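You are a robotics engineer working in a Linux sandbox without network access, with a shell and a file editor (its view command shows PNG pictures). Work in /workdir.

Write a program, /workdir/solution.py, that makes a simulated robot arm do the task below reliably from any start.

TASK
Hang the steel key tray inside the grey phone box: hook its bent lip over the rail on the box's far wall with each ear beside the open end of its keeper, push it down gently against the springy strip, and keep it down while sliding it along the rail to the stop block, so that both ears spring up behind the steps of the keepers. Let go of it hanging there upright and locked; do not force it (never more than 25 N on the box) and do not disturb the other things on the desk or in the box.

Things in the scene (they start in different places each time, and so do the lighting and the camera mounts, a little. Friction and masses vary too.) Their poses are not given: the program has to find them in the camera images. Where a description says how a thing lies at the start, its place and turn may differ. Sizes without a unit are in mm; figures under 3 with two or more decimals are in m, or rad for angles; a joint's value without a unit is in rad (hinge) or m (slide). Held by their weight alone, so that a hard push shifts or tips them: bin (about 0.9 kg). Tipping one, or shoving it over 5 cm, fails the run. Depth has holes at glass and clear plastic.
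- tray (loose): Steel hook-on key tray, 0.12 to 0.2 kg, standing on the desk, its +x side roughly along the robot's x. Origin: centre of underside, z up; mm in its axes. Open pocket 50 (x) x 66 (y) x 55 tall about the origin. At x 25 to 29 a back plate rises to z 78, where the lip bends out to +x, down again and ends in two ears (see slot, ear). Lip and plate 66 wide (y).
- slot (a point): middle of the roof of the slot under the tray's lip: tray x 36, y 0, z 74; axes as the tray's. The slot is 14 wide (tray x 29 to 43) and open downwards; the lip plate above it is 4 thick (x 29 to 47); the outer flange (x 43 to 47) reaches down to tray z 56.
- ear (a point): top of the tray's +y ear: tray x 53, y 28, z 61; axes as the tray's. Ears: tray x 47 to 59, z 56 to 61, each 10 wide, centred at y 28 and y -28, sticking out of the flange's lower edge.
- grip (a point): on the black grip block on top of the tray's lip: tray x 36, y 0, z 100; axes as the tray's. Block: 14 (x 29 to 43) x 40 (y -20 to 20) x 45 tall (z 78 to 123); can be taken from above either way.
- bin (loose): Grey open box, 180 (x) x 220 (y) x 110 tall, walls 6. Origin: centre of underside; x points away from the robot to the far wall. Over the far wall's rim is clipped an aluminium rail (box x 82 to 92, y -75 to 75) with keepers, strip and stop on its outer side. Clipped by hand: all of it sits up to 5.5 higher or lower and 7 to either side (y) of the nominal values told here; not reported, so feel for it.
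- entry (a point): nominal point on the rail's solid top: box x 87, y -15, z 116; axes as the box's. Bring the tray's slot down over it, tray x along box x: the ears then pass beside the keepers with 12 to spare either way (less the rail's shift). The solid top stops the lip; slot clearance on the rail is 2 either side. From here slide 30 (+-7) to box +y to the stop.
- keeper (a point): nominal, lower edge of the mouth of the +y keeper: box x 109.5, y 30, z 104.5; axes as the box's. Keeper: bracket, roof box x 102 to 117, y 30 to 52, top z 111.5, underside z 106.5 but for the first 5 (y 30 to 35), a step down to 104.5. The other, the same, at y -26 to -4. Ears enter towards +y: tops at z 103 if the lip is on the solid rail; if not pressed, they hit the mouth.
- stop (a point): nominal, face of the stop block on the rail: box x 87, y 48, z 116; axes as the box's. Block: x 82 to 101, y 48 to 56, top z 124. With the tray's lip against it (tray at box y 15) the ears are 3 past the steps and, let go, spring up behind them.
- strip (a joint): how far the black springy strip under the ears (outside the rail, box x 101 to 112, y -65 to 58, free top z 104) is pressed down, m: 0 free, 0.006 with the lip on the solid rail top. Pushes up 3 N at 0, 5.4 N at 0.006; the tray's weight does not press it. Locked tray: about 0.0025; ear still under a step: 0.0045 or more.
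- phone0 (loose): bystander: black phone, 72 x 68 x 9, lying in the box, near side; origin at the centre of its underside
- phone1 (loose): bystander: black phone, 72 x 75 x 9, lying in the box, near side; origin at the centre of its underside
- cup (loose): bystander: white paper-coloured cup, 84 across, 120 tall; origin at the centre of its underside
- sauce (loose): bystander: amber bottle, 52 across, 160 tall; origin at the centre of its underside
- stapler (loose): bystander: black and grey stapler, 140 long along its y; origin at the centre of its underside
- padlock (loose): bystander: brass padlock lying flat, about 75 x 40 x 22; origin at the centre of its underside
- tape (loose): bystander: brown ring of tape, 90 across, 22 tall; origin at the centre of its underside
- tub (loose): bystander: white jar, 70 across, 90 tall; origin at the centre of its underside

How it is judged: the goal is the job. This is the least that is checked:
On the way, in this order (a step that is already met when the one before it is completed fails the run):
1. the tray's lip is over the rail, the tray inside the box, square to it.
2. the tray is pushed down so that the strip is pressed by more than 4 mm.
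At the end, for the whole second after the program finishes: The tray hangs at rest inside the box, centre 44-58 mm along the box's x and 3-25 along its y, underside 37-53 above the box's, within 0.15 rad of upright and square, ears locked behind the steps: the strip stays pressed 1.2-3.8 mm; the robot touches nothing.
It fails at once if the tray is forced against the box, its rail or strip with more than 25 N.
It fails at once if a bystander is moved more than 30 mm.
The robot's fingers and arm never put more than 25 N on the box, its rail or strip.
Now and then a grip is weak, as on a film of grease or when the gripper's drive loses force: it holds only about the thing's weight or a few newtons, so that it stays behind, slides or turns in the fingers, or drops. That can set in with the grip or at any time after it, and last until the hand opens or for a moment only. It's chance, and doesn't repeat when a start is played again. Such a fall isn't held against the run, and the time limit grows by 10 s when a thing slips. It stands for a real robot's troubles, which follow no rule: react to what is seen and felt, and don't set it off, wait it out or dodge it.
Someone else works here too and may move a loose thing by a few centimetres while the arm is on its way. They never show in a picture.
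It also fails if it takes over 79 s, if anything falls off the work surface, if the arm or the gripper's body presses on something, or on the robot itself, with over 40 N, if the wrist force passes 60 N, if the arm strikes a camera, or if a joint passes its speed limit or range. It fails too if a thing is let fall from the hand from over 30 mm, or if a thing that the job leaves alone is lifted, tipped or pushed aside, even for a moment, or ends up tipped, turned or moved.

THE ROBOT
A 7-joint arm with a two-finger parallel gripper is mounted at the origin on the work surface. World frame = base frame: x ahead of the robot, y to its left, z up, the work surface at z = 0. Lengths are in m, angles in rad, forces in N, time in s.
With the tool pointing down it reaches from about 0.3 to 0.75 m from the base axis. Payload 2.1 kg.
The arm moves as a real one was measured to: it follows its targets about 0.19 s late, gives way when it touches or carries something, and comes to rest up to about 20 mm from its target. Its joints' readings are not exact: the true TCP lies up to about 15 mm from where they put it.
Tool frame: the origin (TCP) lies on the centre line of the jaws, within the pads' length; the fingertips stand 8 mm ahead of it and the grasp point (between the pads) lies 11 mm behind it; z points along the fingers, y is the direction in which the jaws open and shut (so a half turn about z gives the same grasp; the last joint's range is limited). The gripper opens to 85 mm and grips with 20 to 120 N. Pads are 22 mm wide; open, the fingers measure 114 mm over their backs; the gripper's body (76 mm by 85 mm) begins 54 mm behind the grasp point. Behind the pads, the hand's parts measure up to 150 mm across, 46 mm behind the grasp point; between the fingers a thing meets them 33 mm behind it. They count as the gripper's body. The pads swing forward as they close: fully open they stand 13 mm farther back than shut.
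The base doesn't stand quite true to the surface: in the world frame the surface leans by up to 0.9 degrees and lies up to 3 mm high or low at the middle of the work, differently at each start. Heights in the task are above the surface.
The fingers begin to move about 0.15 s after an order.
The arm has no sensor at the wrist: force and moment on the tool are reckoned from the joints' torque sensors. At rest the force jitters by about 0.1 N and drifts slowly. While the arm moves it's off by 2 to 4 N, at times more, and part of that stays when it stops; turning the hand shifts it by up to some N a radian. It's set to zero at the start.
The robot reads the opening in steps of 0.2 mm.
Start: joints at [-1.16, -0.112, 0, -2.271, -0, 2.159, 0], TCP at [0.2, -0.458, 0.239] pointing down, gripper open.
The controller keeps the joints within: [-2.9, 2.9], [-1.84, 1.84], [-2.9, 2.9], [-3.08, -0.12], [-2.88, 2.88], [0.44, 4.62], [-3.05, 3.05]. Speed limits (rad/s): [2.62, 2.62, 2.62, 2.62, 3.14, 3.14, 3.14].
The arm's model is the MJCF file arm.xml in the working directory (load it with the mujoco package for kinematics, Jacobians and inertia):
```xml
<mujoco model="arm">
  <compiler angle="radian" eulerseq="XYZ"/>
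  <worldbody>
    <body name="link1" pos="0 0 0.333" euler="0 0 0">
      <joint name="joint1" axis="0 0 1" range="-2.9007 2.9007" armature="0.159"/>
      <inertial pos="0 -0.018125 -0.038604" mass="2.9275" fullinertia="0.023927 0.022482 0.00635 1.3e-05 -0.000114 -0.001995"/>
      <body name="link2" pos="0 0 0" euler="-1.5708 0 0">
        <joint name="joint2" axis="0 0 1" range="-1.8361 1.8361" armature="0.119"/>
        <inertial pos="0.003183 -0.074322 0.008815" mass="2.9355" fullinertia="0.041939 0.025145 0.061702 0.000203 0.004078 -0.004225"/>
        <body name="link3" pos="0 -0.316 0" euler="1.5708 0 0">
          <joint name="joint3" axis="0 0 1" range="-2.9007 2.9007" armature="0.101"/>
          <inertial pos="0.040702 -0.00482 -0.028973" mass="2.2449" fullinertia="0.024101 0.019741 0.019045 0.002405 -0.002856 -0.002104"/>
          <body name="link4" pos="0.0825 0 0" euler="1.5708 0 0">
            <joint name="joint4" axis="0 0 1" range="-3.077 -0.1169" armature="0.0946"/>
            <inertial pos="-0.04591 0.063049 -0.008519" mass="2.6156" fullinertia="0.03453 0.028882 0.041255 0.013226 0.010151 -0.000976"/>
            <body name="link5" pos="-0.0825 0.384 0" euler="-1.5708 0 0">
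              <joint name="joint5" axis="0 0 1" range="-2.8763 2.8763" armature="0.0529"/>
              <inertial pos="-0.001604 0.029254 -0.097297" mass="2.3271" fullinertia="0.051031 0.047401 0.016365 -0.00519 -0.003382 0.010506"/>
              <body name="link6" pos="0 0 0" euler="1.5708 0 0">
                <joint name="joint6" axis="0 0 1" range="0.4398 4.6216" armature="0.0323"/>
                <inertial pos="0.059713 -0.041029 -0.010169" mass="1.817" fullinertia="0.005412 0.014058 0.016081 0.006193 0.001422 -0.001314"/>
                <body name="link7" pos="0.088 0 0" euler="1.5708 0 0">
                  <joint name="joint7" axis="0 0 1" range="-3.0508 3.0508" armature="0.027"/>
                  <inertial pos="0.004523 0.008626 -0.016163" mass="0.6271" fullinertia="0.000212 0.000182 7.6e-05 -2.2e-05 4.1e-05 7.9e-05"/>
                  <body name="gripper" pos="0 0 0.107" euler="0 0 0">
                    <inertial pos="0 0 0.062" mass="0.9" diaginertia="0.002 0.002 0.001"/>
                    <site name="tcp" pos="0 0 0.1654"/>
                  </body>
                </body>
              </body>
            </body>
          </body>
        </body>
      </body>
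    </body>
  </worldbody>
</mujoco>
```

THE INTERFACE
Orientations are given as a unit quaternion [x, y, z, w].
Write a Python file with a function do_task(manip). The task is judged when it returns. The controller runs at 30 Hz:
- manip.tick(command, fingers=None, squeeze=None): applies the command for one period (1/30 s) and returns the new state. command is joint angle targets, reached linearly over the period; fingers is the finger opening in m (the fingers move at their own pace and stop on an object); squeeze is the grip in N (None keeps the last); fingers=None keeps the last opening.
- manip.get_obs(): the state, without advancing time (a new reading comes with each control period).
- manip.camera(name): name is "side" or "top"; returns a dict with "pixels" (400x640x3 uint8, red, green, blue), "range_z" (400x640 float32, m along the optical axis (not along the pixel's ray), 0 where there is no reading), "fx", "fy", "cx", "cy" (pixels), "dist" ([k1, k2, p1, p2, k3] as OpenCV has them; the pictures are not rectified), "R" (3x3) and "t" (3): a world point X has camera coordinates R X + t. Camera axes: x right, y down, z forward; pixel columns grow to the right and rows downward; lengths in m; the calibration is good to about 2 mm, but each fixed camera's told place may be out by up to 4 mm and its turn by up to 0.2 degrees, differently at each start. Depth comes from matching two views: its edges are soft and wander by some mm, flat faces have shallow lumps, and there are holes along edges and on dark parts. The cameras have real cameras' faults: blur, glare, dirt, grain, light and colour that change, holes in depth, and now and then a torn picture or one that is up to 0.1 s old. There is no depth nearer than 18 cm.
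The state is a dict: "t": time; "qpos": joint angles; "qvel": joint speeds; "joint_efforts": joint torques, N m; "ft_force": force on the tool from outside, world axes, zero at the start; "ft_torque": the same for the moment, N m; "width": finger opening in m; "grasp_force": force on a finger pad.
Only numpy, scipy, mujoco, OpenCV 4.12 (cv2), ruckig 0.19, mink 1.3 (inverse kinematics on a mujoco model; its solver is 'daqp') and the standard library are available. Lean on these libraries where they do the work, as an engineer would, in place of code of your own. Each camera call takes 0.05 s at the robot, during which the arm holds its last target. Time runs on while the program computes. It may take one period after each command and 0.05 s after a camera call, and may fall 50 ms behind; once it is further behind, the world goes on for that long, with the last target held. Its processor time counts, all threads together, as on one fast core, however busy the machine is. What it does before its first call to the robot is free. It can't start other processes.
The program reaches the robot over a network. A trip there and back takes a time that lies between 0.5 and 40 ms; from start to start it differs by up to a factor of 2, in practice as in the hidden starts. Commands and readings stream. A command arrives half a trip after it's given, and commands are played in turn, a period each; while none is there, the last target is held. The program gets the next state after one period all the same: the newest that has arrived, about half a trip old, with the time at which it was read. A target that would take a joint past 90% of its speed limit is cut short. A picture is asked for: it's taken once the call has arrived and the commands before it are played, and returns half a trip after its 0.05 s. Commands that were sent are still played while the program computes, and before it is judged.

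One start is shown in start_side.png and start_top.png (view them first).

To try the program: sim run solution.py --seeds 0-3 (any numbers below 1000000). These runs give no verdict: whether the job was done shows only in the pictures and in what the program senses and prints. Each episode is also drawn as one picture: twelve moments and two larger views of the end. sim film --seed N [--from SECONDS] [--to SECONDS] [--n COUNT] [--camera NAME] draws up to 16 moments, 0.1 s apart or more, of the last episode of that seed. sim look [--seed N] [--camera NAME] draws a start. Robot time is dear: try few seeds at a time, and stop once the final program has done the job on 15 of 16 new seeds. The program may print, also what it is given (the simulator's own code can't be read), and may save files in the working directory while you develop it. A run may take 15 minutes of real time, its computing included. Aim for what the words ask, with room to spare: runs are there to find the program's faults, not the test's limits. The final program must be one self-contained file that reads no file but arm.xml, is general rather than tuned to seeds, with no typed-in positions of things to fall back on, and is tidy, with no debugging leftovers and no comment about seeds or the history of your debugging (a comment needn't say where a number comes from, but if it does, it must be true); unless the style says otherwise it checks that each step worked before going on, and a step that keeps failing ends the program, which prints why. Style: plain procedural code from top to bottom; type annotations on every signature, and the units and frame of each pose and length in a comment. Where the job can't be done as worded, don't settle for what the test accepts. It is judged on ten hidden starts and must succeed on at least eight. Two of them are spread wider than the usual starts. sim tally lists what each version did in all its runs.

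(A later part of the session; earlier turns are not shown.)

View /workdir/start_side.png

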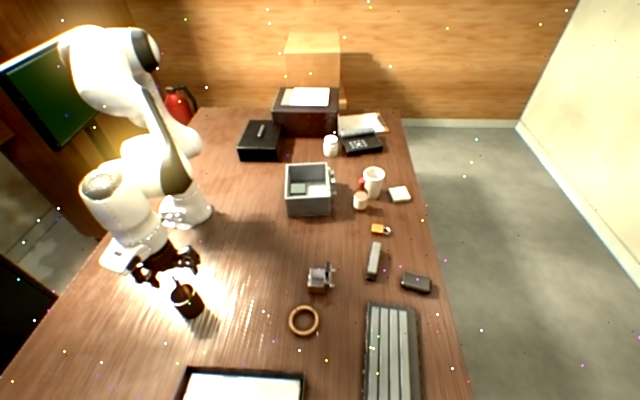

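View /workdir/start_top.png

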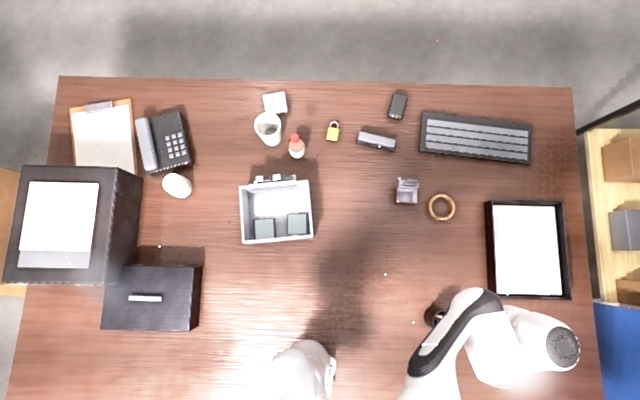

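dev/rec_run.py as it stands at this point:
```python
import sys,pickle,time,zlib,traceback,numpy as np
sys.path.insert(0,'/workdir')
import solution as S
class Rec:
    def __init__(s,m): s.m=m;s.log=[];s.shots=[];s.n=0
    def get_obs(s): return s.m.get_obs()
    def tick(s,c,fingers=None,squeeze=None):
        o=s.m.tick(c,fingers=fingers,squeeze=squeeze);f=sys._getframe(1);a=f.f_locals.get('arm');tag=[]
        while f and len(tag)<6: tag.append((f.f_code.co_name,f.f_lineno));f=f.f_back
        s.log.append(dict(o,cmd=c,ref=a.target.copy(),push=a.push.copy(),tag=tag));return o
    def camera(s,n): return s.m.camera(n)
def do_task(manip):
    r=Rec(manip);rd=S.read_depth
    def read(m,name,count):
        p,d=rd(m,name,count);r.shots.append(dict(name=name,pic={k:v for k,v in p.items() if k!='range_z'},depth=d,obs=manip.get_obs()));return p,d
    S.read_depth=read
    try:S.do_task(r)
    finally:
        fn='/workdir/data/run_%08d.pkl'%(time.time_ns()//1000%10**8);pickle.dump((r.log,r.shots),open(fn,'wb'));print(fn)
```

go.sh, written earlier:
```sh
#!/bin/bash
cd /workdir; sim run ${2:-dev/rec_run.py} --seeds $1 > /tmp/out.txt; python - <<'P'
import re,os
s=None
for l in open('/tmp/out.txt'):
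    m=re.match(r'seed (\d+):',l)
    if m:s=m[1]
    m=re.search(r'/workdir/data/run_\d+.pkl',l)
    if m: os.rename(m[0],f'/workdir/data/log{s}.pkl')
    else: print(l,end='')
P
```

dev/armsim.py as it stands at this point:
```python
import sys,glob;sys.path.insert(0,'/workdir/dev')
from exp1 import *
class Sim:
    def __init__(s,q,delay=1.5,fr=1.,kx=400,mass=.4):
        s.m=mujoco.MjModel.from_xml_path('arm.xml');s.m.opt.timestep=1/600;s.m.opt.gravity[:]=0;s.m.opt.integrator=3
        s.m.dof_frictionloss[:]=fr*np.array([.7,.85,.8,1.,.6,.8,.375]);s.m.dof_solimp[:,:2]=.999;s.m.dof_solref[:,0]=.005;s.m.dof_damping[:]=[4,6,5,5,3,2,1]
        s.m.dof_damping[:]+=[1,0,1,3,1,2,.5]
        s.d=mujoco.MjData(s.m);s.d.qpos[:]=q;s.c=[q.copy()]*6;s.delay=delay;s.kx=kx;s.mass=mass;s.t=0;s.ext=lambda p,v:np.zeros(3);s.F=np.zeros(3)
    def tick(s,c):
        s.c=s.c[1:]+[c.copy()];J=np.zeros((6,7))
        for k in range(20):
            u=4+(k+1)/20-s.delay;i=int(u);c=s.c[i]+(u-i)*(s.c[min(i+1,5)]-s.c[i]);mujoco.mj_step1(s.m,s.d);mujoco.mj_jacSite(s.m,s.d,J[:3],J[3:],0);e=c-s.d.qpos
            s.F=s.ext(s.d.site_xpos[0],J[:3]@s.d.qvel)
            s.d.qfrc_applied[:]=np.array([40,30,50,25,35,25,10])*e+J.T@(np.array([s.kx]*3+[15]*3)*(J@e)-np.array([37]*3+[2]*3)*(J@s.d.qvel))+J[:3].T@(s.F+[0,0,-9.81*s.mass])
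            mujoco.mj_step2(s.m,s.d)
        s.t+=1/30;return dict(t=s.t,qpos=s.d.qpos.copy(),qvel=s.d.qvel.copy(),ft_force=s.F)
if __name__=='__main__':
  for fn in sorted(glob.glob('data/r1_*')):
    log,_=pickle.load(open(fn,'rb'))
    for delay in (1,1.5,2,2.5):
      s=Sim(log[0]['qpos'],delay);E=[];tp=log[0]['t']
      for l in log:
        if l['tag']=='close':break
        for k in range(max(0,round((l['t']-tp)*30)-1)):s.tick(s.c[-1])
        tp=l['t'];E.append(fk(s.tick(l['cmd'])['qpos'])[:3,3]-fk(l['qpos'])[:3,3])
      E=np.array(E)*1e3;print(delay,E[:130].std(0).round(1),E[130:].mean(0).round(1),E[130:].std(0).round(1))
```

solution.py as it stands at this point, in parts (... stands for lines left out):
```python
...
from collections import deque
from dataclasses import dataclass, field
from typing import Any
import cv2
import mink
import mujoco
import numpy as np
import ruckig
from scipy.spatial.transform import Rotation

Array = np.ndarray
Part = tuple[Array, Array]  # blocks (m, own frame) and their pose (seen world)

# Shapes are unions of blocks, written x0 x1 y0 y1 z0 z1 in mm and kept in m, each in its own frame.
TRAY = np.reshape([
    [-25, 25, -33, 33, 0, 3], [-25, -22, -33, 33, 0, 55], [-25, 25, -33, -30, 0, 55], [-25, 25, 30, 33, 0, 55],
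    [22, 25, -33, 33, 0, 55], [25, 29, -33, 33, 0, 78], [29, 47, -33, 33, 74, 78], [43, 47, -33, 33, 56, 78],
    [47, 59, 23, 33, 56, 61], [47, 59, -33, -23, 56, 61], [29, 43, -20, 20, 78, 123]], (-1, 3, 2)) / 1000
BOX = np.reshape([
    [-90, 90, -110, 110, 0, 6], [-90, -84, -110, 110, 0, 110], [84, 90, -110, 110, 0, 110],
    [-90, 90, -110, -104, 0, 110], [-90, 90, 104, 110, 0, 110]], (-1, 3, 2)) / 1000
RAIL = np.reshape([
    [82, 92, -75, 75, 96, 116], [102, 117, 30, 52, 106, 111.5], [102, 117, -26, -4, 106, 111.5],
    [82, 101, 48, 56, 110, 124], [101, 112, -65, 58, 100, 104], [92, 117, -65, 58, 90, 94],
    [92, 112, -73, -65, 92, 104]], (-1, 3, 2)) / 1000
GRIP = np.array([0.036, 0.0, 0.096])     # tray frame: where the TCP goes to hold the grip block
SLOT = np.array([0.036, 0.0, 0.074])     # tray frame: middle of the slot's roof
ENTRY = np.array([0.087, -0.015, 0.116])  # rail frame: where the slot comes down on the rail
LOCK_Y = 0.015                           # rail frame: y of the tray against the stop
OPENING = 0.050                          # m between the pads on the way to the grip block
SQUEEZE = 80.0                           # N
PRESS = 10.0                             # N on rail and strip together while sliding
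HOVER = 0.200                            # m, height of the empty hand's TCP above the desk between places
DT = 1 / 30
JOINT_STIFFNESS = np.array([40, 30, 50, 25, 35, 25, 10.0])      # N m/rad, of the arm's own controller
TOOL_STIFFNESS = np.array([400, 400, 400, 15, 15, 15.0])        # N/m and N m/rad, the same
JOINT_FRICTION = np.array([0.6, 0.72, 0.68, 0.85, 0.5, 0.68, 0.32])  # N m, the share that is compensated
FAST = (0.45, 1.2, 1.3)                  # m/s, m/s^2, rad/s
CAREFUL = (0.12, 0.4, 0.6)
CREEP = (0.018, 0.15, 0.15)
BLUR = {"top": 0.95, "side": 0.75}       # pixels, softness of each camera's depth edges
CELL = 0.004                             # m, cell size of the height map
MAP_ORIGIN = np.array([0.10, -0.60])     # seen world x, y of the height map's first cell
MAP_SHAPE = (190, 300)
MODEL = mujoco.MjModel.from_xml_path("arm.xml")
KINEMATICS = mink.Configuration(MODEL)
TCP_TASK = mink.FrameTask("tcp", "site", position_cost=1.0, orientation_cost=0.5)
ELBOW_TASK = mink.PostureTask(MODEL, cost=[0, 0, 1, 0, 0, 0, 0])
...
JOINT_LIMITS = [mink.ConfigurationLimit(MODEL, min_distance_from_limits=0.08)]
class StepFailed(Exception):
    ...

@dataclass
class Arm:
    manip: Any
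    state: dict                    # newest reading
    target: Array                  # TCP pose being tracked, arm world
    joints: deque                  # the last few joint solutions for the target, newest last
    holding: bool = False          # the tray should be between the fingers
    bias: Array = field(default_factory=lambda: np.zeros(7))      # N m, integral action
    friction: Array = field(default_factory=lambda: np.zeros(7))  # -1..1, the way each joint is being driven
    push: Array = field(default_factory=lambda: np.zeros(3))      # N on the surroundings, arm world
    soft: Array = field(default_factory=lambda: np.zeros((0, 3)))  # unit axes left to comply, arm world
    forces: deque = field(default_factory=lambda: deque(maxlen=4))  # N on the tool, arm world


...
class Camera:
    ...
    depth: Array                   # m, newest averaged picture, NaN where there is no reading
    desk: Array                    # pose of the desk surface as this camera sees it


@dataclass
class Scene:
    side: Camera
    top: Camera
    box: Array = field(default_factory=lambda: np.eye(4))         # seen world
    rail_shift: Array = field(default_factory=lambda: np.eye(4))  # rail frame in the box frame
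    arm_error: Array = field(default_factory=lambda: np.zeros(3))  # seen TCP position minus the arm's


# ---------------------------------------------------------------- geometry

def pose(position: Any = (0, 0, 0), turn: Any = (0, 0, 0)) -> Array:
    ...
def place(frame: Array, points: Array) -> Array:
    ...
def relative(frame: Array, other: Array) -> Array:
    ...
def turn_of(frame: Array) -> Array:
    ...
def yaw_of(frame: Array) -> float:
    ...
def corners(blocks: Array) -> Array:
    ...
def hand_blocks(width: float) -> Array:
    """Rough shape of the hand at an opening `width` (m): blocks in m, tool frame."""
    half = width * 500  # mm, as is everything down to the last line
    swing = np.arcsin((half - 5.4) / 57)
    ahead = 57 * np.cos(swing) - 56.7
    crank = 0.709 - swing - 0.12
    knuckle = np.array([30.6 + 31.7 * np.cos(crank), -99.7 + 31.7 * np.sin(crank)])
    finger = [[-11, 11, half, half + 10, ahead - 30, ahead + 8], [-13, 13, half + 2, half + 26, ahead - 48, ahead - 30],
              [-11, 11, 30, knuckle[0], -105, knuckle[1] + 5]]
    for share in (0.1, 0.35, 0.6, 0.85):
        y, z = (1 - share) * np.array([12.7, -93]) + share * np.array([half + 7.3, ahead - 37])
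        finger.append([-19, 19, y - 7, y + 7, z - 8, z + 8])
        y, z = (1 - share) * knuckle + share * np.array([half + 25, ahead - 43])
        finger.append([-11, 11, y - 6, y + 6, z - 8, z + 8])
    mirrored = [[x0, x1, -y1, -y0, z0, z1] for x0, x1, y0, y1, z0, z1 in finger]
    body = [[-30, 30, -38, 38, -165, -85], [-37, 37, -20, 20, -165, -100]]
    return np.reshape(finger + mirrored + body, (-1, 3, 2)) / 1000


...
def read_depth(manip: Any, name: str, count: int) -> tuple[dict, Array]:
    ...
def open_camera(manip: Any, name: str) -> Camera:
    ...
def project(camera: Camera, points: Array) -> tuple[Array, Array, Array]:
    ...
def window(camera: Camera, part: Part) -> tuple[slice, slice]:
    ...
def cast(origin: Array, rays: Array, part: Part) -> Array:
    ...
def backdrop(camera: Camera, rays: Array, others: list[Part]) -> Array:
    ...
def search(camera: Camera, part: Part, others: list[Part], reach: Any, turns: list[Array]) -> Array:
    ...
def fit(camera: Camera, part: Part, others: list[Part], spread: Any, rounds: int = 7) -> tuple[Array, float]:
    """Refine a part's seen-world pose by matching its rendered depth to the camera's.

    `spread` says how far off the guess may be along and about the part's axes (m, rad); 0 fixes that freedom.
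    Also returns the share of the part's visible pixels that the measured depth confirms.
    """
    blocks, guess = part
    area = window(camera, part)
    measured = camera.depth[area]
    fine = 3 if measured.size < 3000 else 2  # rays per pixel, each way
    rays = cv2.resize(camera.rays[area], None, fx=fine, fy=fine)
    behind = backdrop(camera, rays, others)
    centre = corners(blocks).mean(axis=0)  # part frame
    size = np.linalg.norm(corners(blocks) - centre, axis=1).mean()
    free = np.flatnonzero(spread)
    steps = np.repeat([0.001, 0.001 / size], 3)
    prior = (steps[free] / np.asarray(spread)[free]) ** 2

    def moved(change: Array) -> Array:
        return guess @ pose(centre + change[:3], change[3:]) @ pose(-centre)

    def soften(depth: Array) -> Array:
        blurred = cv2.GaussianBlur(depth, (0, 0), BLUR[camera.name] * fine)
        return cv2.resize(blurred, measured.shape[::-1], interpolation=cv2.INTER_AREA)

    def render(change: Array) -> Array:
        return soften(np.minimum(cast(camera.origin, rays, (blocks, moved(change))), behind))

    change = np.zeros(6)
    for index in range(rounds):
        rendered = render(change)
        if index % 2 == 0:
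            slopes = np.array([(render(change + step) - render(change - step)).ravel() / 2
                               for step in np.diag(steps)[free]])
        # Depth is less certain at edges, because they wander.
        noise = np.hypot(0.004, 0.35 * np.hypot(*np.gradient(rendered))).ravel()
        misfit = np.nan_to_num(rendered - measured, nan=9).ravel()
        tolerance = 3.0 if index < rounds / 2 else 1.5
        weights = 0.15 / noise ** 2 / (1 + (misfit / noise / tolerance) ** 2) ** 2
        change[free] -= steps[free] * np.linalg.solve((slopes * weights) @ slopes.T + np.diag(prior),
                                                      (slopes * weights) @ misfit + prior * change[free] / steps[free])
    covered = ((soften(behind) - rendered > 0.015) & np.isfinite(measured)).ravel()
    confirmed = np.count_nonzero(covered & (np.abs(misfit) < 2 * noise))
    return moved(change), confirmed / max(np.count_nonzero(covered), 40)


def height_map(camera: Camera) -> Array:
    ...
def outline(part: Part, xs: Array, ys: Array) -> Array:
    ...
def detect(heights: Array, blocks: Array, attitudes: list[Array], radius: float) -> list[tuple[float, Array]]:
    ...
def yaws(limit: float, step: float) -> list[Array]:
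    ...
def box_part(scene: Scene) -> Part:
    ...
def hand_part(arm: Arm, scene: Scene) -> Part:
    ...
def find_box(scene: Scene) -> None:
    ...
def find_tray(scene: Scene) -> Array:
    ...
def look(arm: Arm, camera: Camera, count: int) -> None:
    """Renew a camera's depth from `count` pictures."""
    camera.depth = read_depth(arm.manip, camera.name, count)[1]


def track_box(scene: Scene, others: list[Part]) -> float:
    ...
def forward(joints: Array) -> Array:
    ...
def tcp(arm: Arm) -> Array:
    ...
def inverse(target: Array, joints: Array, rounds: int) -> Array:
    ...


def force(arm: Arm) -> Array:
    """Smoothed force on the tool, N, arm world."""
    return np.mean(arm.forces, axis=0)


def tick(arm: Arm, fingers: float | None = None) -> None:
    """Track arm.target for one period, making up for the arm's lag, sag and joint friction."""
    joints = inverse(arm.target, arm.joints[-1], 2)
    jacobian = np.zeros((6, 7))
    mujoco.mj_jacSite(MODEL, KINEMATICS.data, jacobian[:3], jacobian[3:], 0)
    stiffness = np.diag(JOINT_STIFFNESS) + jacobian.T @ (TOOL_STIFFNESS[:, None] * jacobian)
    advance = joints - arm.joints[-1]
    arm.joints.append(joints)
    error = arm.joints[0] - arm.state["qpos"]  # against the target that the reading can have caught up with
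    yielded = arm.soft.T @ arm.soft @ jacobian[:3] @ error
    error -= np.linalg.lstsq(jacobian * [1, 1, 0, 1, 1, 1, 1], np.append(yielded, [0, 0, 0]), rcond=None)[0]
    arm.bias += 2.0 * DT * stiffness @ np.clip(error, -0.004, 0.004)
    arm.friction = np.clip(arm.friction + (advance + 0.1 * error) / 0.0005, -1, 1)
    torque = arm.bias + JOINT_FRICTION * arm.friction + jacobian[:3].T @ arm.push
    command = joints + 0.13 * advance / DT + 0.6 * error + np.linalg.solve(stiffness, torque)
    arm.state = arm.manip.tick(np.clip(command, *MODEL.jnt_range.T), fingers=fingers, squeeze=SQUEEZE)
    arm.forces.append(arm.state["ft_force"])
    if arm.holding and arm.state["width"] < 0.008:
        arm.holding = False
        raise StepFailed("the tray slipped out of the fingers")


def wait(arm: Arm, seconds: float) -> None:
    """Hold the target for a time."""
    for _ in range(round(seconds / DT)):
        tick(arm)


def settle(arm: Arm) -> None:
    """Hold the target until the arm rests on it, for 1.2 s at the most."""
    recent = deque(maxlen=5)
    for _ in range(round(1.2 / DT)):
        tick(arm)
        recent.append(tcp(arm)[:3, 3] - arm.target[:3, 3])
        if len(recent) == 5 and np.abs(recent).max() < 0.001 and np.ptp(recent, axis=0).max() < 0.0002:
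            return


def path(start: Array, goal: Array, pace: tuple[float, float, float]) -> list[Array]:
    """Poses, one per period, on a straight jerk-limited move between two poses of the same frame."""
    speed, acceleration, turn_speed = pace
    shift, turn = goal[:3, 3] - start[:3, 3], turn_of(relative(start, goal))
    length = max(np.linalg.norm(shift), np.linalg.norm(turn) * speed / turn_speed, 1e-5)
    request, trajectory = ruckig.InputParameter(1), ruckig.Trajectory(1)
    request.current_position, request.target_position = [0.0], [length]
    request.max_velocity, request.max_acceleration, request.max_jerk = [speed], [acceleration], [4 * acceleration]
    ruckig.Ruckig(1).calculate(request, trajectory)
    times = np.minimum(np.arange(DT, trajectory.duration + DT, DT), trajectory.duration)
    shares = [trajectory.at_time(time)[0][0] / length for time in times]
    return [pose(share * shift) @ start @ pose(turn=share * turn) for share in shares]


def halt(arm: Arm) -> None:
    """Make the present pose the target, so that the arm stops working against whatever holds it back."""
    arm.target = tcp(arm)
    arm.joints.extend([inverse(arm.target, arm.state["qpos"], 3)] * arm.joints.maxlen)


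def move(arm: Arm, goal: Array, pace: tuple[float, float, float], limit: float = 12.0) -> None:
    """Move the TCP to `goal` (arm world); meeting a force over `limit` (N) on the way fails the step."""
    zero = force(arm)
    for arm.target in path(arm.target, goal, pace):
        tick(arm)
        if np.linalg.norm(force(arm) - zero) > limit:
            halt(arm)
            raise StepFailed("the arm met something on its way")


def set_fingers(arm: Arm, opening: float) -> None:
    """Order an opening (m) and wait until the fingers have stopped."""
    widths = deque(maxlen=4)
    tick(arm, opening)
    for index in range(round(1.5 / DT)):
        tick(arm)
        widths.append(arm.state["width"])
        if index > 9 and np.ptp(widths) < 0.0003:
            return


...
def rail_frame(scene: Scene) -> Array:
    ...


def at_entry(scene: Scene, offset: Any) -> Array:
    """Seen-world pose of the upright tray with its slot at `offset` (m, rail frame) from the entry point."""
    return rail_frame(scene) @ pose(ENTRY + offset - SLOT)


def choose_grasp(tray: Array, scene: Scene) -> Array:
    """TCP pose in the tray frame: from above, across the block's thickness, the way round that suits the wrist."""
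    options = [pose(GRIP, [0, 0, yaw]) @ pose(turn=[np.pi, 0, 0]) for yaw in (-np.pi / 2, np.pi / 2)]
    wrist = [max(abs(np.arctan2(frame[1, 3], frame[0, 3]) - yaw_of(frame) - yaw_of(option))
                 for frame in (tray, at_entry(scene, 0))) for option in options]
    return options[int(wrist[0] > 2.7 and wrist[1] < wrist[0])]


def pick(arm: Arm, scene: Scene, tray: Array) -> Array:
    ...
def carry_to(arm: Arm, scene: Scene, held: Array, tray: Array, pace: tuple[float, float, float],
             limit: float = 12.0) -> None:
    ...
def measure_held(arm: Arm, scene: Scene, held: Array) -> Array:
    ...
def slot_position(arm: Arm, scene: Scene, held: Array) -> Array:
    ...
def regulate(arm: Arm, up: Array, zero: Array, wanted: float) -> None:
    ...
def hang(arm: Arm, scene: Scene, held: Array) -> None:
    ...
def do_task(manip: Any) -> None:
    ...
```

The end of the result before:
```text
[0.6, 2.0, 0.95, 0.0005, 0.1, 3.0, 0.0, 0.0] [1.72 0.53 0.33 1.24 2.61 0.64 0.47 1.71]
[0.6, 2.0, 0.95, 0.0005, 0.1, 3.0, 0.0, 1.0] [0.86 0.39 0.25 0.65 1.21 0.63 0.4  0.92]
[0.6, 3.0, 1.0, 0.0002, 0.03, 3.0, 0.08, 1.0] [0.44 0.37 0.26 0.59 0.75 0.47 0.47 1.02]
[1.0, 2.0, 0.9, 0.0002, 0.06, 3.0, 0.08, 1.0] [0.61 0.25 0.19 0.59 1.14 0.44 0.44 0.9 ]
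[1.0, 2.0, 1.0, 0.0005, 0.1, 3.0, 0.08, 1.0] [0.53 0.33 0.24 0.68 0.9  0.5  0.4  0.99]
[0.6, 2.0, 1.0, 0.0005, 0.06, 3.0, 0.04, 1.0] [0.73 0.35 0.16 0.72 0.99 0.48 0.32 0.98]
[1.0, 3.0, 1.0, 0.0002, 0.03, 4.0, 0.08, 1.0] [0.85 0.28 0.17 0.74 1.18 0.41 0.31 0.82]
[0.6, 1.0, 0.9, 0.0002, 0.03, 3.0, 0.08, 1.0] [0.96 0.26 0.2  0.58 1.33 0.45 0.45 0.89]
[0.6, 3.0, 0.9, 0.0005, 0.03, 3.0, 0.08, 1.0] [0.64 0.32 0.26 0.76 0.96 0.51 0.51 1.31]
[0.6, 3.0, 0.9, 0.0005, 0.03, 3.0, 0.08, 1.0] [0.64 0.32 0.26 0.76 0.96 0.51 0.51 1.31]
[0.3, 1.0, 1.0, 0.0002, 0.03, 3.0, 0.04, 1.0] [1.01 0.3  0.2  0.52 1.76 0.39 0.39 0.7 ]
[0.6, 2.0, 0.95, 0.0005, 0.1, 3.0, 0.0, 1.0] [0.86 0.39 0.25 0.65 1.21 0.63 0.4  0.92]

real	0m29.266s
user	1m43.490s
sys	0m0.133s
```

```bash
cd /workdir; python - <<'E'
s=open('solution.py').read()
def rep(a,b):
    global s
    assert s.count(a)==1,(s.count(a),a);s=s.replace(a,b)
def between(a,b,new):
    global s
    i=s.index(a);j=s.index(b,i) if b else len(s);s=s[:i]+new+s[j:]
between('LOCK_Y =','BLUR =','''TRAVEL = 0.030                           # m along the rail from the entry point to the stop
OPENING = 0.050                          # m between the pads on the way to the grip block
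SQUEEZE = 80.0                           # N
PRESS = 9.0                              # N on rail and strip together while sliding
HOVER = 0.104                            # m above its grasp at which the open hand stops to be seen
CARRY = 0.150                            # m, underside of the carried tray above the desk

# The arm behaves as a spring and damper in its joints plus one at the tool, with dry friction in the joints.
DT = 1 / 30
JOINT_STIFFNESS = np.diag([40, 30, 50, 25, 35, 25, 10.0])       # N m/rad
JOINT_DAMPING = np.diag([4.3, 5.7, 5.0, 6.3, 3.0, 2.8, 1.3])    # N m s/rad
TOOL_STIFFNESS = np.diag([400, 400, 400, 15, 15, 15.0])         # N/m and N m/rad
TOOL_DAMPING = np.diag([37, 37, 37, 2, 2, 2.0])                 # N s/m and N m s/rad
JOINT_FRICTION = np.array([0.57, 0.72, 0.57, 0.66, 0.57, 0.76, 0.34])  # N m
FAST = (0.4, 0.8, 1.2)                   # a pace: m/s, m/s^2, rad/s
CAREFUL = (0.09, 0.3, 0.6)
CREEP = (0.015, 0.12, 0.15)

''')
rep('Part = tuple[Array, Array]  # blocks (m, own frame) and their pose (seen world)\n','Part = tuple[Array, Array]  # blocks (m, own frame) and their pose (seen world)\nPace = tuple[float, float, float]\n')
rep("    holding: bool = False          # the tray should be between the fingers\n","    held: Array | None = None      # pose of the gripped tray, tool frame\n")
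rep("    top: Camera\n","    top: Camera\n    tray: Array | None = None      # where the tray last rested, seen world; None if it has to be looked for\n")
rep("body = [[-30, 30, -38, 38, -165, -85], [-37, 37, -20, 20, -165, -100]]","body = [[-20, 20, -36, 36, -105, -85], [-28, 28, -36, 36, -165, -105], [-36, 36, -20, 20, -165, -110]]")
rep('''    covered = ((soften(behind) - rendered > 0.015) & np.isfinite(measured)).ravel()
    confirmed = np.count_nonzero(covered & (np.abs(misfit) < 2 * noise))
    return moved(change), confirmed / max(np.count_nonzero(covered), 40)''','''    covered = ((soften(behind) - rendered > 0.015) & np.isfinite(measured)).ravel()
    unhidden = covered & (misfit < 0.04)
    confirmed = np.count_nonzero(covered & (np.abs(misfit) < 2 * noise))
    return moved(change), confirmed / max(np.count_nonzero(unhidden), np.count_nonzero(covered) / 2, 40)''')
rep("    camera.depth = read_depth(arm.manip, camera.name, count)[1]\n","    camera.depth = read_depth(arm.manip, camera.name, count)[1]\n    arm.state = arm.manip.get_obs()\n")
between('def tick(','def wait(','''def tick(arm: Arm, fingers: float | None = None) -> None:
    """Track arm.target for one period, making up for the arm's lag, sag and joint friction."""
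    joints = inverse(arm.target, arm.joints[-1], 2)
    speed = (joints - arm.joints[-1]) / DT
    acceleration = (speed - (arm.joints[-1] - arm.joints[-2]) / DT) / DT
    arm.joints.append(joints)
    jacobian, inertial = np.zeros((6, 7)), np.zeros(7)
    mujoco.mj_forward(MODEL, KINEMATICS.data)
    mujoco.mj_jacSite(MODEL, KINEMATICS.data, jacobian[:3], jacobian[3:], MODEL.site("tcp").id)
    mujoco.mj_mulM(MODEL, KINEMATICS.data, inertial, acceleration)
    stiffness = JOINT_STIFFNESS + jacobian.T @ TOOL_STIFFNESS @ jacobian
    damping = JOINT_DAMPING + jacobian.T @ TOOL_DAMPING @ jacobian
    # The reading is compared with the target of three periods ago, and not at all along the soft axes.
    error = arm.joints[1] - arm.state["qpos"]
    speed_error = (arm.joints[1] - arm.joints[0]) / DT - arm.state["qvel"]
    error -= np.linalg.pinv(jacobian * [1, 1, 0, 1, 1, 1, 1])[:, :3] @ arm.soft.T @ arm.soft @ jacobian[:3] @ error
    arm.bias = arm.bias + 2.5 * DT * stiffness @ np.clip(error, -0.004, 0.004)
    arm.friction = np.clip(arm.friction + (speed * DT + 0.04 * error) / 0.0003, -1, 1)
    torque = (inertial + damping @ (speed + acceleration * DT / 2) + JOINT_FRICTION * arm.friction + arm.bias
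              + jacobian[:3].T @ arm.push)
    command = joints + 0.7 * error + 0.07 * speed_error + np.linalg.solve(stiffness, torque)
    arm.state = arm.manip.tick(np.clip(command, *MODEL.jnt_range.T), fingers=fingers, squeeze=SQUEEZE)
    arm.forces.append(arm.state["ft_force"])


''')
s=s.replace('pace: tuple[float, float, float]','pace: Pace')
between('def move(','def set_fingers(','''def feel_along(arm: Arm, goal: Array, pace: Pace, limit: float) -> bool:
    """Move the TCP towards `goal` (arm world); stops and returns True on meeting a force over `limit` (N)."""
    zero, bias = force(arm), arm.bias
    for target in path(arm.target, goal, pace):
        arm.target = target
        tick(arm)
        if np.linalg.norm(force(arm) - zero) > limit:
            halt(arm)
            arm.bias = bias
            return True
    return False


def move(arm: Arm, goal: Array, pace: Pace, limit: float = 14.0) -> None:
    """Move the TCP to `goal` (arm world); meeting a force over `limit` (N) on the way fails the step."""
    if feel_along(arm, goal, pace, limit):
        raise StepFailed("the arm met something on its way")


def rise(arm: Arm, height: float) -> None:
    """Move the TCP straight up to `height` (m, arm world), if it is lower."""
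    if arm.target[2, 3] < height - 0.005:
        move(arm, pose([0, 0, height - arm.target[2, 3]]) @ arm.target, FAST)


''')
between('def choose_grasp(',None,'''def from_entry(scene: Scene, tray: Array) -> Array:
    """Offset (m, rail frame) from the entry point of the slot of a tray posed in the seen world."""
    return place(relative(rail_frame(scene), tray), SLOT) - ENTRY


def is_hooked(scene: Scene, tray: Array) -> bool:
    """Whether a tray posed in the seen world has its lip over the rail."""
    x, y, z = from_entry(scene, tray)
    return abs(x) < 0.008 and -0.03 < y < 0.045 and -0.02 < z < 0.011


def held_tray(arm: Arm, scene: Scene) -> Array:
    """Seen-world pose of the gripped tray."""
    return pose(scene.arm_error) @ tcp(arm) @ arm.held


def tcp_for(arm: Arm, scene: Scene, tray: Array) -> Array:
    """TCP pose (arm world) that puts the gripped tray at `tray` (seen world)."""
    return pose(-scene.arm_error) @ tray @ np.linalg.inv(arm.held)


def choose_grasp(scene: Scene, tray: Array) -> Array:
    """TCP pose in the tray frame: from above, across the block's thickness, the way round that suits the wrist."""
    options = [pose(GRIP, [0, 0, yaw]) @ pose(turn=[np.pi, 0, 0]) for yaw in (-np.pi / 2, np.pi / 2)]
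    wrist = [max(abs(np.arctan2(frame[1, 3], frame[0, 3]) - yaw_of(frame) - yaw_of(option))
                 for frame in (tray, at_entry(scene, 0))) for option in options]
    return options[int(wrist[0] > 2.7 and wrist[1] < wrist[0])]


def track_hand(arm: Arm, scene: Scene) -> None:
    """Update the arm's error from where the side camera's picture shows the open hand."""
    shape, guess = hand_part(arm, scene)
    others = [box_part(scene)]
    guess = search(scene.side, (shape[shape[:, 2, 1] > -0.08], guess), others, [0.025, 0.025, 0.025], [pose()])
    hand, match = fit(scene.side, (shape, guess), others, [0.01, 0.01, 0.01, 0, 0, 0])
    print(f"hand: match {match:.2f} error {np.round((hand[:3, 3] - tcp(arm)[:3, 3]) * 1000, 1)}")
    if match < 0.4:
        raise StepFailed("the hand is not to be seen")
    scene.arm_error = hand[:3, 3] - tcp(arm)[:3, 3]


def find_hung_tray(scene: Scene, others: list[Part]) -> Array | None:
    """Seen-world pose of the tray if the side camera's picture shows it on the rail."""
    others = others + [box_part(scene)]
    guess = at_entry(scene, [0, TRAVEL / 2, 0.004])
    guess = search(scene.side, (TRAY, guess), others, [0.015, 0.03, 0.005], [pose()])
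    tray, match = fit(scene.side, (TRAY, guess), others, [0.02, 0.02, 0.02, 0.2, 0.2, 0.2], 9)
    print(f"hung: match {match:.2f} slot {np.round(from_entry(scene, tray) * 1000, 1)} origin {np.round(relative(scene.box, tray)[:3, 3] * 1000, 1)} turn {np.round(turn_of(relative(scene.box, tray)), 3)}")
    return tray if match > 0.7 and is_hooked(scene, tray) else None


def track_tray(arm: Arm, scene: Scene) -> Array | None:
    """Seen-world pose in which to grip the tray, if the side camera's picture shows it near where it last rested."""
    hand = hand_part(arm, scene)
    if is_hooked(scene, scene.tray):
        track_box(scene, [hand, (TRAY, scene.tray)])
        tray = find_hung_tray(scene, [hand])
        return None if tray is None else at_entry(scene, from_entry(scene, tray) * [0, 1, 1])
    others = [box_part(scene), hand]
    guess = search(scene.side, (TRAY, scene.tray), others, [0.06, 0.06, 0], yaws(0.45, 0.15))
    tray, match = fit(scene.side, (TRAY, guess), others, [0.02, 0.02, 0, 0, 0, 0.3])
    change = relative(scene.tray, tray)
    print(f"tray match {match:.2f} change {np.round(change[:2, 3] * 1000, 1)} {yaw_of(change):.3f}")
    return tray if match > 0.7 else None


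def check_grip(arm: Arm) -> None:
    """Fail unless the fingers are shut on the grip block with their full force."""
    if not 0.010 < arm.state["width"] < 0.018:
        raise StepFailed("the grip block is not between the fingers")
    if arm.state["grasp_force"] < SQUEEZE / 2:
        raise StepFailed("the grip is weak")


def pick(arm: Arm, scene: Scene) -> None:
    """Go to where the tray last rested, see tray and hand together, and grip the block."""
    grasp = choose_grasp(scene, scene.tray)
    tick(arm, OPENING)
    for _ in range(3):
        move(arm, pose(-scene.arm_error) @ scene.tray @ pose([0, 0, HOVER]) @ grasp, FAST)
        settle(arm)
        look(arm, scene.side, 5)
        track_hand(arm, scene)
        expected, scene.tray = scene.tray, track_tray(arm, scene)
        if scene.tray is None:
            raise StepFailed("the tray is not where it was")
        if np.linalg.norm(place(scene.tray, GRIP) - place(expected, GRIP)) < 0.01:
            break
    goal = pose(-scene.arm_error) @ scene.tray @ grasp
    move(arm, pose([0, 0, 0.05]) @ goal, FAST)
    move(arm, goal, CAREFUL, 8.0)
    settle(arm)
    set_fingers(arm, 0.0)
    arm.held = np.linalg.inv(grasp)
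    check_grip(arm)


def measure_held(arm: Arm, scene: Scene, pictures: int) -> tuple[float, float]:
    """Come to rest, look, and update the tray's pose in the hand; returns how far it has shifted and turned (m, rad).

    The hand holds the tray square more exactly than the camera can tell, so a small turn is put down to noise.
    """
    settle(arm)
    look(arm, scene.side, pictures)
    if arm.state["width"] < 0.010:
        raise StepFailed("the tray has slipped out of the fingers")
    hand = hand_part(arm, scene)
    others = [box_part(scene), hand]
    expected = hand[1] @ arm.held
    rolls = [pose(GRIP, [roll, 0, 0]) @ pose(-GRIP) for roll in (0, -0.25, 0.25, -0.5, 0.5)]
    guess = search(scene.side, (TRAY, expected), others, [0.015, 0.02, 0.03], rolls)
    tray, match = fit(scene.side, (TRAY, guess), others, [0.02, 0.02, 0.02, 0.3, 0.2, 0.1], 9)
    print("  loose", round(match, 2), np.round(turn_of(relative(expected, tray)), 3))
    if np.linalg.norm(turn_of(relative(expected, tray))) < 0.11:
        guess = pose(place(tray, SLOT / 2) - place(expected, SLOT / 2)) @ expected
        tray, match = fit(scene.side, (TRAY, guess), others, [0.02, 0.02, 0.02, 0, 0, 0])
    change = relative(expected, tray)
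    print(f"held: match {match:.2f} shift {np.round(change[:3, 3] * 1000, 1)}")
    if match < 0.6:
        raise StepFailed("the tray is not to be seen in the hand")
    arm.held = relative(hand[1], tray)
    return float(np.linalg.norm(place(change, GRIP) - GRIP)), float(np.linalg.norm(turn_of(change)))


def lift(arm: Arm, scene: Scene) -> None:
    """Lift the tray a little and see that it came along."""
    move(arm, pose([0, 0, 0.02]) @ arm.target, CAREFUL)
    shift, turn = measure_held(arm, scene, 4)
    if shift > 0.011 or turn > 0:
        raise StepFailed("the tray did not follow the hand")
    check_grip(arm)


def measure_over_box(arm: Arm, scene: Scene, pictures: int) -> float:
    """Measure the gripped tray and the box in one look; returns the larger of their shifts, m."""
    shift, _ = measure_held(arm, scene, pictures)
    return max(shift, track_box(scene, [hand_part(arm, scene), (TRAY, held_tray(arm, scene))]))


def carry(arm: Arm, scene: Scene) -> None:
    """Bring the tray over the box, its back plate a little short of the rail."""
    rise(arm, arm.target[2, 3] + CARRY - place(np.linalg.inv(scene.side.desk), held_tray(arm, scene)[:3, 3])[2])
    for _ in range(3):
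        clearance = CARRY + SLOT[2] - ENTRY[2]
        move(arm, tcp_for(arm, scene, at_entry(scene, [-0.014, 0, clearance])), FAST)
        if measure_over_box(arm, scene, 4) < 0.015:
            break
    move(arm, tcp_for(arm, scene, at_entry(scene, [-0.014, 0, clearance - 0.015])), CAREFUL, 7.0)


def press_down(arm: Arm, scene: Scene) -> Array:
    """Lower the tray until it is resisted by more than the strip; returns the force read before (N, arm world)."""
    zero = force(arm)
    up = rail_frame(scene)[:3, 2]
    depth = from_entry(scene, held_tray(arm, scene))[2] + 0.02
    if not feel_along(arm, pose(-depth * up) @ arm.target, CREEP, 7.0):
        raise StepFailed("the tray found no rail under it")
    return zero


def hook_on(arm: Arm, scene: Scene) -> Array:
    """Lower the tray into the box and its lip over the rail; returns the free force reading (N, arm world)."""
    # The back plate keeps the lip from going too far out, so a flange that lands on the rail was not far enough.
    for outwards in (0.0008, 0.0025, 0.004):
        move(arm, tcp_for(arm, scene, at_entry(scene, [-0.008, 0, 0.032])), CAREFUL, 7.0)
        measure_over_box(arm, scene, 8)
        move(arm, tcp_for(arm, scene, at_entry(scene, [outwards, 0, 0.028])), CREEP, 7.0)
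        settle(arm)
        zero = press_down(arm, scene)
        print(arm.state["t"], "down", from_entry(scene, held_tray(arm, scene)) * 1000)
        if from_entry(scene, held_tray(arm, scene))[2] < 0.010:
            return zero
        move(arm, pose([0, 0, 0.012]) @ arm.target, CAREFUL)
    raise StepFailed("the lip does not go over the rail")


def bear_down(arm: Arm, scene: Scene, zero: Array, wanted: float) -> Array:
    """One period of pressing on the rail with `wanted` N over the free reading `zero` (N, arm world); returns the
    slot's offset from the entry point (m, rail frame)."""
    up = rail_frame(scene)[:3, 2]
    shortfall = wanted - (force(arm) - zero) @ up
    arm.push = arm.push - up * np.clip(3.0 * shortfall, -10, 10) * DT
    tick(arm)
    return from_entry(scene, held_tray(arm, scene))


def slide(arm: Arm, scene: Scene, zero: Array, goal: float) -> Array:
    """Slide the pressed tray along the rail to `goal` (m from the entry point) or until it stalls; returns the
    slot's offset from the entry point (m, rail frame). `zero` is the free force reading (N, arm world)."""
    along = rail_frame(scene)[:3, 1]
    offset = from_entry(scene, held_tray(arm, scene))
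    start, bias, recent = offset[1], arm.bias, deque(maxlen=5)
    for target in path(arm.target, pose((goal - start) * along) @ arm.target, CREEP):
        arm.target = target
        offset = bear_down(arm, scene, zero, PRESS)
        recent.append(offset[1])
        stalled = abs(offset[1] - start) > 0.005 and np.ptp(recent) < 0.0004
        if stalled or abs((force(arm) - zero) @ along) > 10:
            break
    print(arm.state["t"], "slid", offset * 1000, force(arm) - zero, stalled)
    halt(arm)
    arm.bias = bias
    return offset


def lock(arm: Arm, scene: Scene, zero: Array) -> None:
    """Press the hooked tray onto the rail, slide it to the stop, and feel the ears spring up behind the steps.
    `zero` is the free force reading (N, arm world)."""
    across, _, up = rail_frame(scene)[:3, :3].T
    scene.tray = held_tray(arm, scene)
    arm.soft, arm.push = np.array([across, up]), -PRESS * up
    for _ in range(round(0.6 / DT)):
        seated = bear_down(arm, scene, zero, PRESS)
    print(arm.state["t"], "seated", seated * 1000, force(arm) - zero)
    check_grip(arm)
    if abs(seated[2]) > 0.0065:
        raise StepFailed("the pressed tray is not at the height of the rail")
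    if seated[1] > TRAVEL / 2:
        slide(arm, scene, zero, TRAVEL / 3)
    pressed = slide(arm, scene, zero, TRAVEL + 0.009)
    arm.soft = np.array([up])
    for _ in range(round(1.4 / DT)):
        eased = bear_down(arm, scene, zero, 0.5)
    print(arm.state["t"], "eased", (eased - pressed) * 1000, force(arm) - zero)
    if pressed[1] < TRAVEL - 0.008:
        raise StepFailed("the tray stuck short of the stop")
    # The ears rise 3.5 mm to the keepers' roofs, 1.5 mm under the steps, and 6 mm or more outside the keepers.
    if not 0.0024 < eased[2] - pressed[2] < 0.0052:
        raise StepFailed("the ears did not spring up behind the steps")


def set_down(arm: Arm, scene: Scene) -> None:
    """Stand the gripped tray back where it last rested."""
    goal = tcp_for(arm, scene, scene.tray)
    if np.linalg.norm(goal[:2, 3] - arm.target[:2, 3]) > 0.04:
        move(arm, pose(-0.006 * held_tray(arm, scene)[:3, 0] + [0, 0, 0.005]) @ arm.target, CAREFUL)
        rise(arm, goal[2, 3] + CARRY)
        move(arm, pose([0, 0, CARRY]) @ goal, FAST)
        move(arm, pose([0, 0, 0.03]) @ goal, FAST)
    feel_along(arm, pose([0, 0, -0.008]) @ goal, (0.04, 0.2, 0.6), 5.0)


def let_go(arm: Arm, scene: Scene) -> None:
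    """Put the tray down if it is in the air, open the hand and take it up out of the way."""
    if arm.soft.size:
        halt(arm)
        arm.soft, arm.push = np.zeros((0, 3)), np.zeros(3)
    if arm.held is not None:
        tray = held_tray(arm, scene)
        if is_hooked(scene, tray):
            scene.tray = tray
        elif arm.state["width"] > 0.010:
            set_down(arm, scene)
        elif np.linalg.norm(tray[:3, 3] - scene.tray[:3, 3]) > 0.06:
            scene.tray = None
        arm.held = None
        set_fingers(arm, OPENING)
    resting = 0.0 if scene.tray is None else scene.tray[2, 3]
    rise(arm, resting + GRIP[2] + HOVER - scene.arm_error[2])


def check_result(arm: Arm, scene: Scene) -> None:
    """See that the tray hangs upright at the stop."""
    wait(arm, 0.3)
    look(arm, scene.side, 8)
    hand = hand_part(arm, scene)
    track_box(scene, [hand, (TRAY, scene.tray)])
    scene.tray = find_hung_tray(scene, [hand])
    if scene.tray is None:
        raise StepFailed("the tray is not hanging on the rail")
    if abs(from_entry(scene, scene.tray)[1] - TRAVEL) > 0.008:
        raise StepFailed("the tray hangs short of the stop")
    if np.linalg.norm(turn_of(relative(scene.box, scene.tray))) > 0.15:
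        raise StepFailed("the tray hangs askew")


def survey(arm: Arm, scene: Scene, parked: Array) -> None:
    """Find box and tray afresh, with the TCP out of the cameras' way at `parked` (arm world)."""
    if not np.allclose(arm.target, parked):
        rise(arm, parked[2, 3])
        move(arm, parked, FAST)
        wait(arm, 0.2)
        look(arm, scene.top, 6)
        look(arm, scene.side, 6)
    find_box(scene)
    scene.tray = find_hung_tray(scene, [])
    if scene.tray is None:
        scene.tray = find_tray(scene)


def do_task(manip: Any) -> None:
    """Hang the tray in the box and lock it, or print why that could not be done."""
    state = manip.get_obs()
    parked = forward(state["qpos"])  # arm world
    arm = Arm(manip, state, parked, deque([state["qpos"]] * 5, maxlen=5))
    halt(arm)
    tick(arm, OPENING)
    scene = Scene(open_camera(manip, "side"), open_camera(manip, "top"))
    for _ in range(ATTEMPTS):
        try:
            if scene.tray is None:
                survey(arm, scene, parked)
            pick(arm, scene)
            if is_hooked(scene, scene.tray):
                measure_over_box(arm, scene, 5)
                zero = press_down(arm, scene)
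            else:
                lift(arm, scene)
                carry(arm, scene)
                zero = hook_on(arm, scene)
            lock(arm, scene, zero)
            let_go(arm, scene)
            check_result(arm, scene)
            print(f"done at {arm.state['t']:.1f} s: the tray hangs locked on the rail")
            return
        except StepFailed as failure:
            print(f"at {arm.state['t']:.1f} s: {failure}")
            let_go(arm, scene)
    print("giving up")
''')
rep("turn > 0:","turn > 0.1:")
rep("CARRY = 0.150 ","ATTEMPTS = 5\nCARRY = 0.150 ")
open('solution.py','w').write(s)
E
cat > dev/probe.py <<'E'
import sys;sys.path[:0]=['/workdir','/workdir/dev']
import rec_run,solution as S,numpy as np
pd=S.press_down
def probe(arm,sc):
    go=lambda x,z,v:S.feel_along(arm,S.tcp_for(arm,sc,S.at_entry(sc,[x,0,z])),(v,.1,.1),6)
    go(.0008,.0125,.012);S.wait(arm,.3)
    for x in(.0058,.0008,-.0042,.0008):go(x,.0125,.005);S.wait(arm,.1)
    return pd(arm,sc)
S.press_down=probe
do_task=rec_run.do_task
E
dev/go.sh 3-5
```

```text
seed 3: ran (32.72 s, 1.18 s of it while the program computed)
  peaks (forces smoothed over 0.04 s; joint_speed as a share of its limit): {'wrist_N': 10.93, 'joint_speed': 0.42}; upsets: ['tray was moved 25 mm at 3.1 s']
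  printed:
    box: match 0.93 0.98 yaw 0.052 0.049
    rail [[0.0, 4.9, 0.5], [-0.0, -0.9, 0.8]]
    hung: match 0.11 slot [ 11.6  53.  -54.8] origin [ 65.2  42.4 -13.4] turn [ 0.065 -0.037  0.071]
    tray: match 0.98
    hand: match 0.89 error [-7.4  5.6  1.9]
    tray match 0.99 change [-13.4  23.3] 0.031
    hand: match 0.82 error [-5.9  5.3 -0.9]
    tray match 0.96 change [0.9 0.8] -0.036
      loose 0.98 [0.007 0.011 0.02 ]
    held: match 0.98 shift [-2.8 -0.2 -1.9]
      loose 0.95 [ 0.035 -0.021  0.013]
    held: match 0.92 shift [9.7 4.4 2.8]
    track box: match 0.98 change [-0.  0.] yaw -0.001
      loose 0.92 [-0.    -0.013  0.028]
    held: match 0.91 shift [-1.2 -0.4 -0.2]
    track box: match 0.97 change [-0.   0.2] yaw 0.001
    23.9083 down [ 0.72624722 -0.92973426 -0.83672854]
    24.5083 seated [ 0.74069218 -1.00805492 -1.01962042] [-2.65705424  2.70770849 11.31347258]
    27.5083 slid [ 1.47849479 36.45748072 -1.04692922] [-1.02157216 -6.53441035  8.1524476 ] True
    28.9083 eased [ 0.33490495 -0.56053484  3.73982071] [0.61362504 0.92990816 1.32431544]
    track box: match 0.98 change [0.4 0.9] yaw 0.005
    hung: match 1.00 slot [ 1.7 30.7  4.8] origin [51.4 18.3 48.1] turn [0.014 0.018 0.011]
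    done at 31.2 s: the tray hangs locked on the rail
seed 4: ran (27.93 s, 0.95 s of it while the program computed)
  peaks (forces smoothed over 0.04 s; joint_speed as a share of its limit): {'wrist_N': 10.44, 'joint_speed': 0.38}
  printed:
    box: match 0.95 0.99 yaw -0.255 -0.252
    rail [[-0.0, 3.6, -2.5], [-0.0, -0.5, -1.4]]
    hung: match 0.27 slot [  1.7  67.7 -45.1] origin [56.1 45.9 -6.2] turn [-0.092 -0.043  0.043]
    tray: match 0.94
    hand: match 0.69 error [-5.   4.1  4.3]
    tray match 0.97 change [ 1.7 -0.4] 0.004
      loose 0.94 [-0.003 -0.006  0.007]
    held: match 0.95 shift [-1.3 -0.4 -0.8]
      loose 1.03 [-0.001 -0.001 -0.008]
    held: match 1.01 shift [-4.7 -4.3 -0.1]
    track box: match 0.97 change [0.1 0.1] yaw 0.006
      loose 0.97 [ 0.002  0.045 -0.019]
    held: match 0.98 shift [0.6 2.1 0.4]
    track box: match 0.98 change [-0.4  0.7] yaw -0.002
    19.6833 down [1.18626293 0.03374234 2.6097447 ]
    20.2833 seated [ 1.160882   -0.02371963  2.52937709] [-1.21527286  0.05428555 10.25701912]
    22.7833 slid [ 1.36449946 31.84060076  2.55609539] [-1.02657485 -4.93702031  8.92678148] True
    24.1833 eased [0.39102354 0.25224188 3.7525913 ] [ 0.42792428 -1.19701459 -1.17801667]
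    track box: match 0.99 change [0.4 0.3] yaw 0.009
    hung: match 0.95 slot [ 0.8 29.2  4.2] origin [50.7 17.3 44.8] turn [ 0.016  0.015 -0.009]
    done at 26.5 s: the tray hangs locked on the rail
seed 5: ran (29.47 s, 1.05 s of it while the program computed)
  peaks (forces smoothed over 0.04 s; joint_speed as a share of its limit): {'wrist_N': 11.34, 'joint_speed': 0.51}
  printed:
    box: match 0.89 0.96 yaw -0.134 -0.127
    rail [[-0.0, -0.9, -5.7], [0.0, -0.9, -4.3]]
    hung: match 0.18 slot [  7.5  60.  -52.1] origin [ 63.   45.9 -17.1] turn [ 0.04  -0.06   0.035]
    tray: match 0.99
    hand: match 0.80 error [-8.1  8.   2. ]
    tray match 0.96 change [-1.3 -0.5] 0.044
      loose 0.99 [0.034 0.005 0.007]
    held: match 0.99 shift [ 0.5 -1.4  0.7]
      loose 0.99 [ 0.011  0.001 -0.007]
    held: match 0.98 shift [ 3.   3.7 -0.9]
    track box: match 0.97 change [-0.  -0.1] yaw 0.000
      loose 0.93 [ 0.019 -0.005  0.001]
    held: match 0.93 shift [-0.6 -0.2  0.3]
    track box: match 0.97 change [ 0.1 -0.2] yaw 0.002
    20.725 down [0.47208368 0.05713762 1.6283638 ]
    21.325 seated [0.43890934 0.12041709 1.49586388] [-1.60253811 -0.04654085 12.23870945]
    24.2917 slid [ 2.32796909 37.9692413   1.34838247] [-0.19623069 -6.51847427  8.47124105] False
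    25.6917 eased [ 0.20465444 -0.25624382  2.96697037] [ 0.16645168 -2.0196019   0.80024643]
    track box: match 0.98 change [1.8 5.3] yaw 0.034
    hung: match 0.99 slot [-0.7 27.2  4.8] origin [52.1 11.9 40.9] turn [-0.002 -0.024 -0.021]
    done at 28.0 s: the tray hangs locked on the rail
seed 3 drawn, picture: /workdir/pics/film_14_3.png
seed 4 drawn, picture: /workdir/pics/film_14_4.png
seed 5 drawn, picture: /workdir/pics/film_14_5.png
3 run
```

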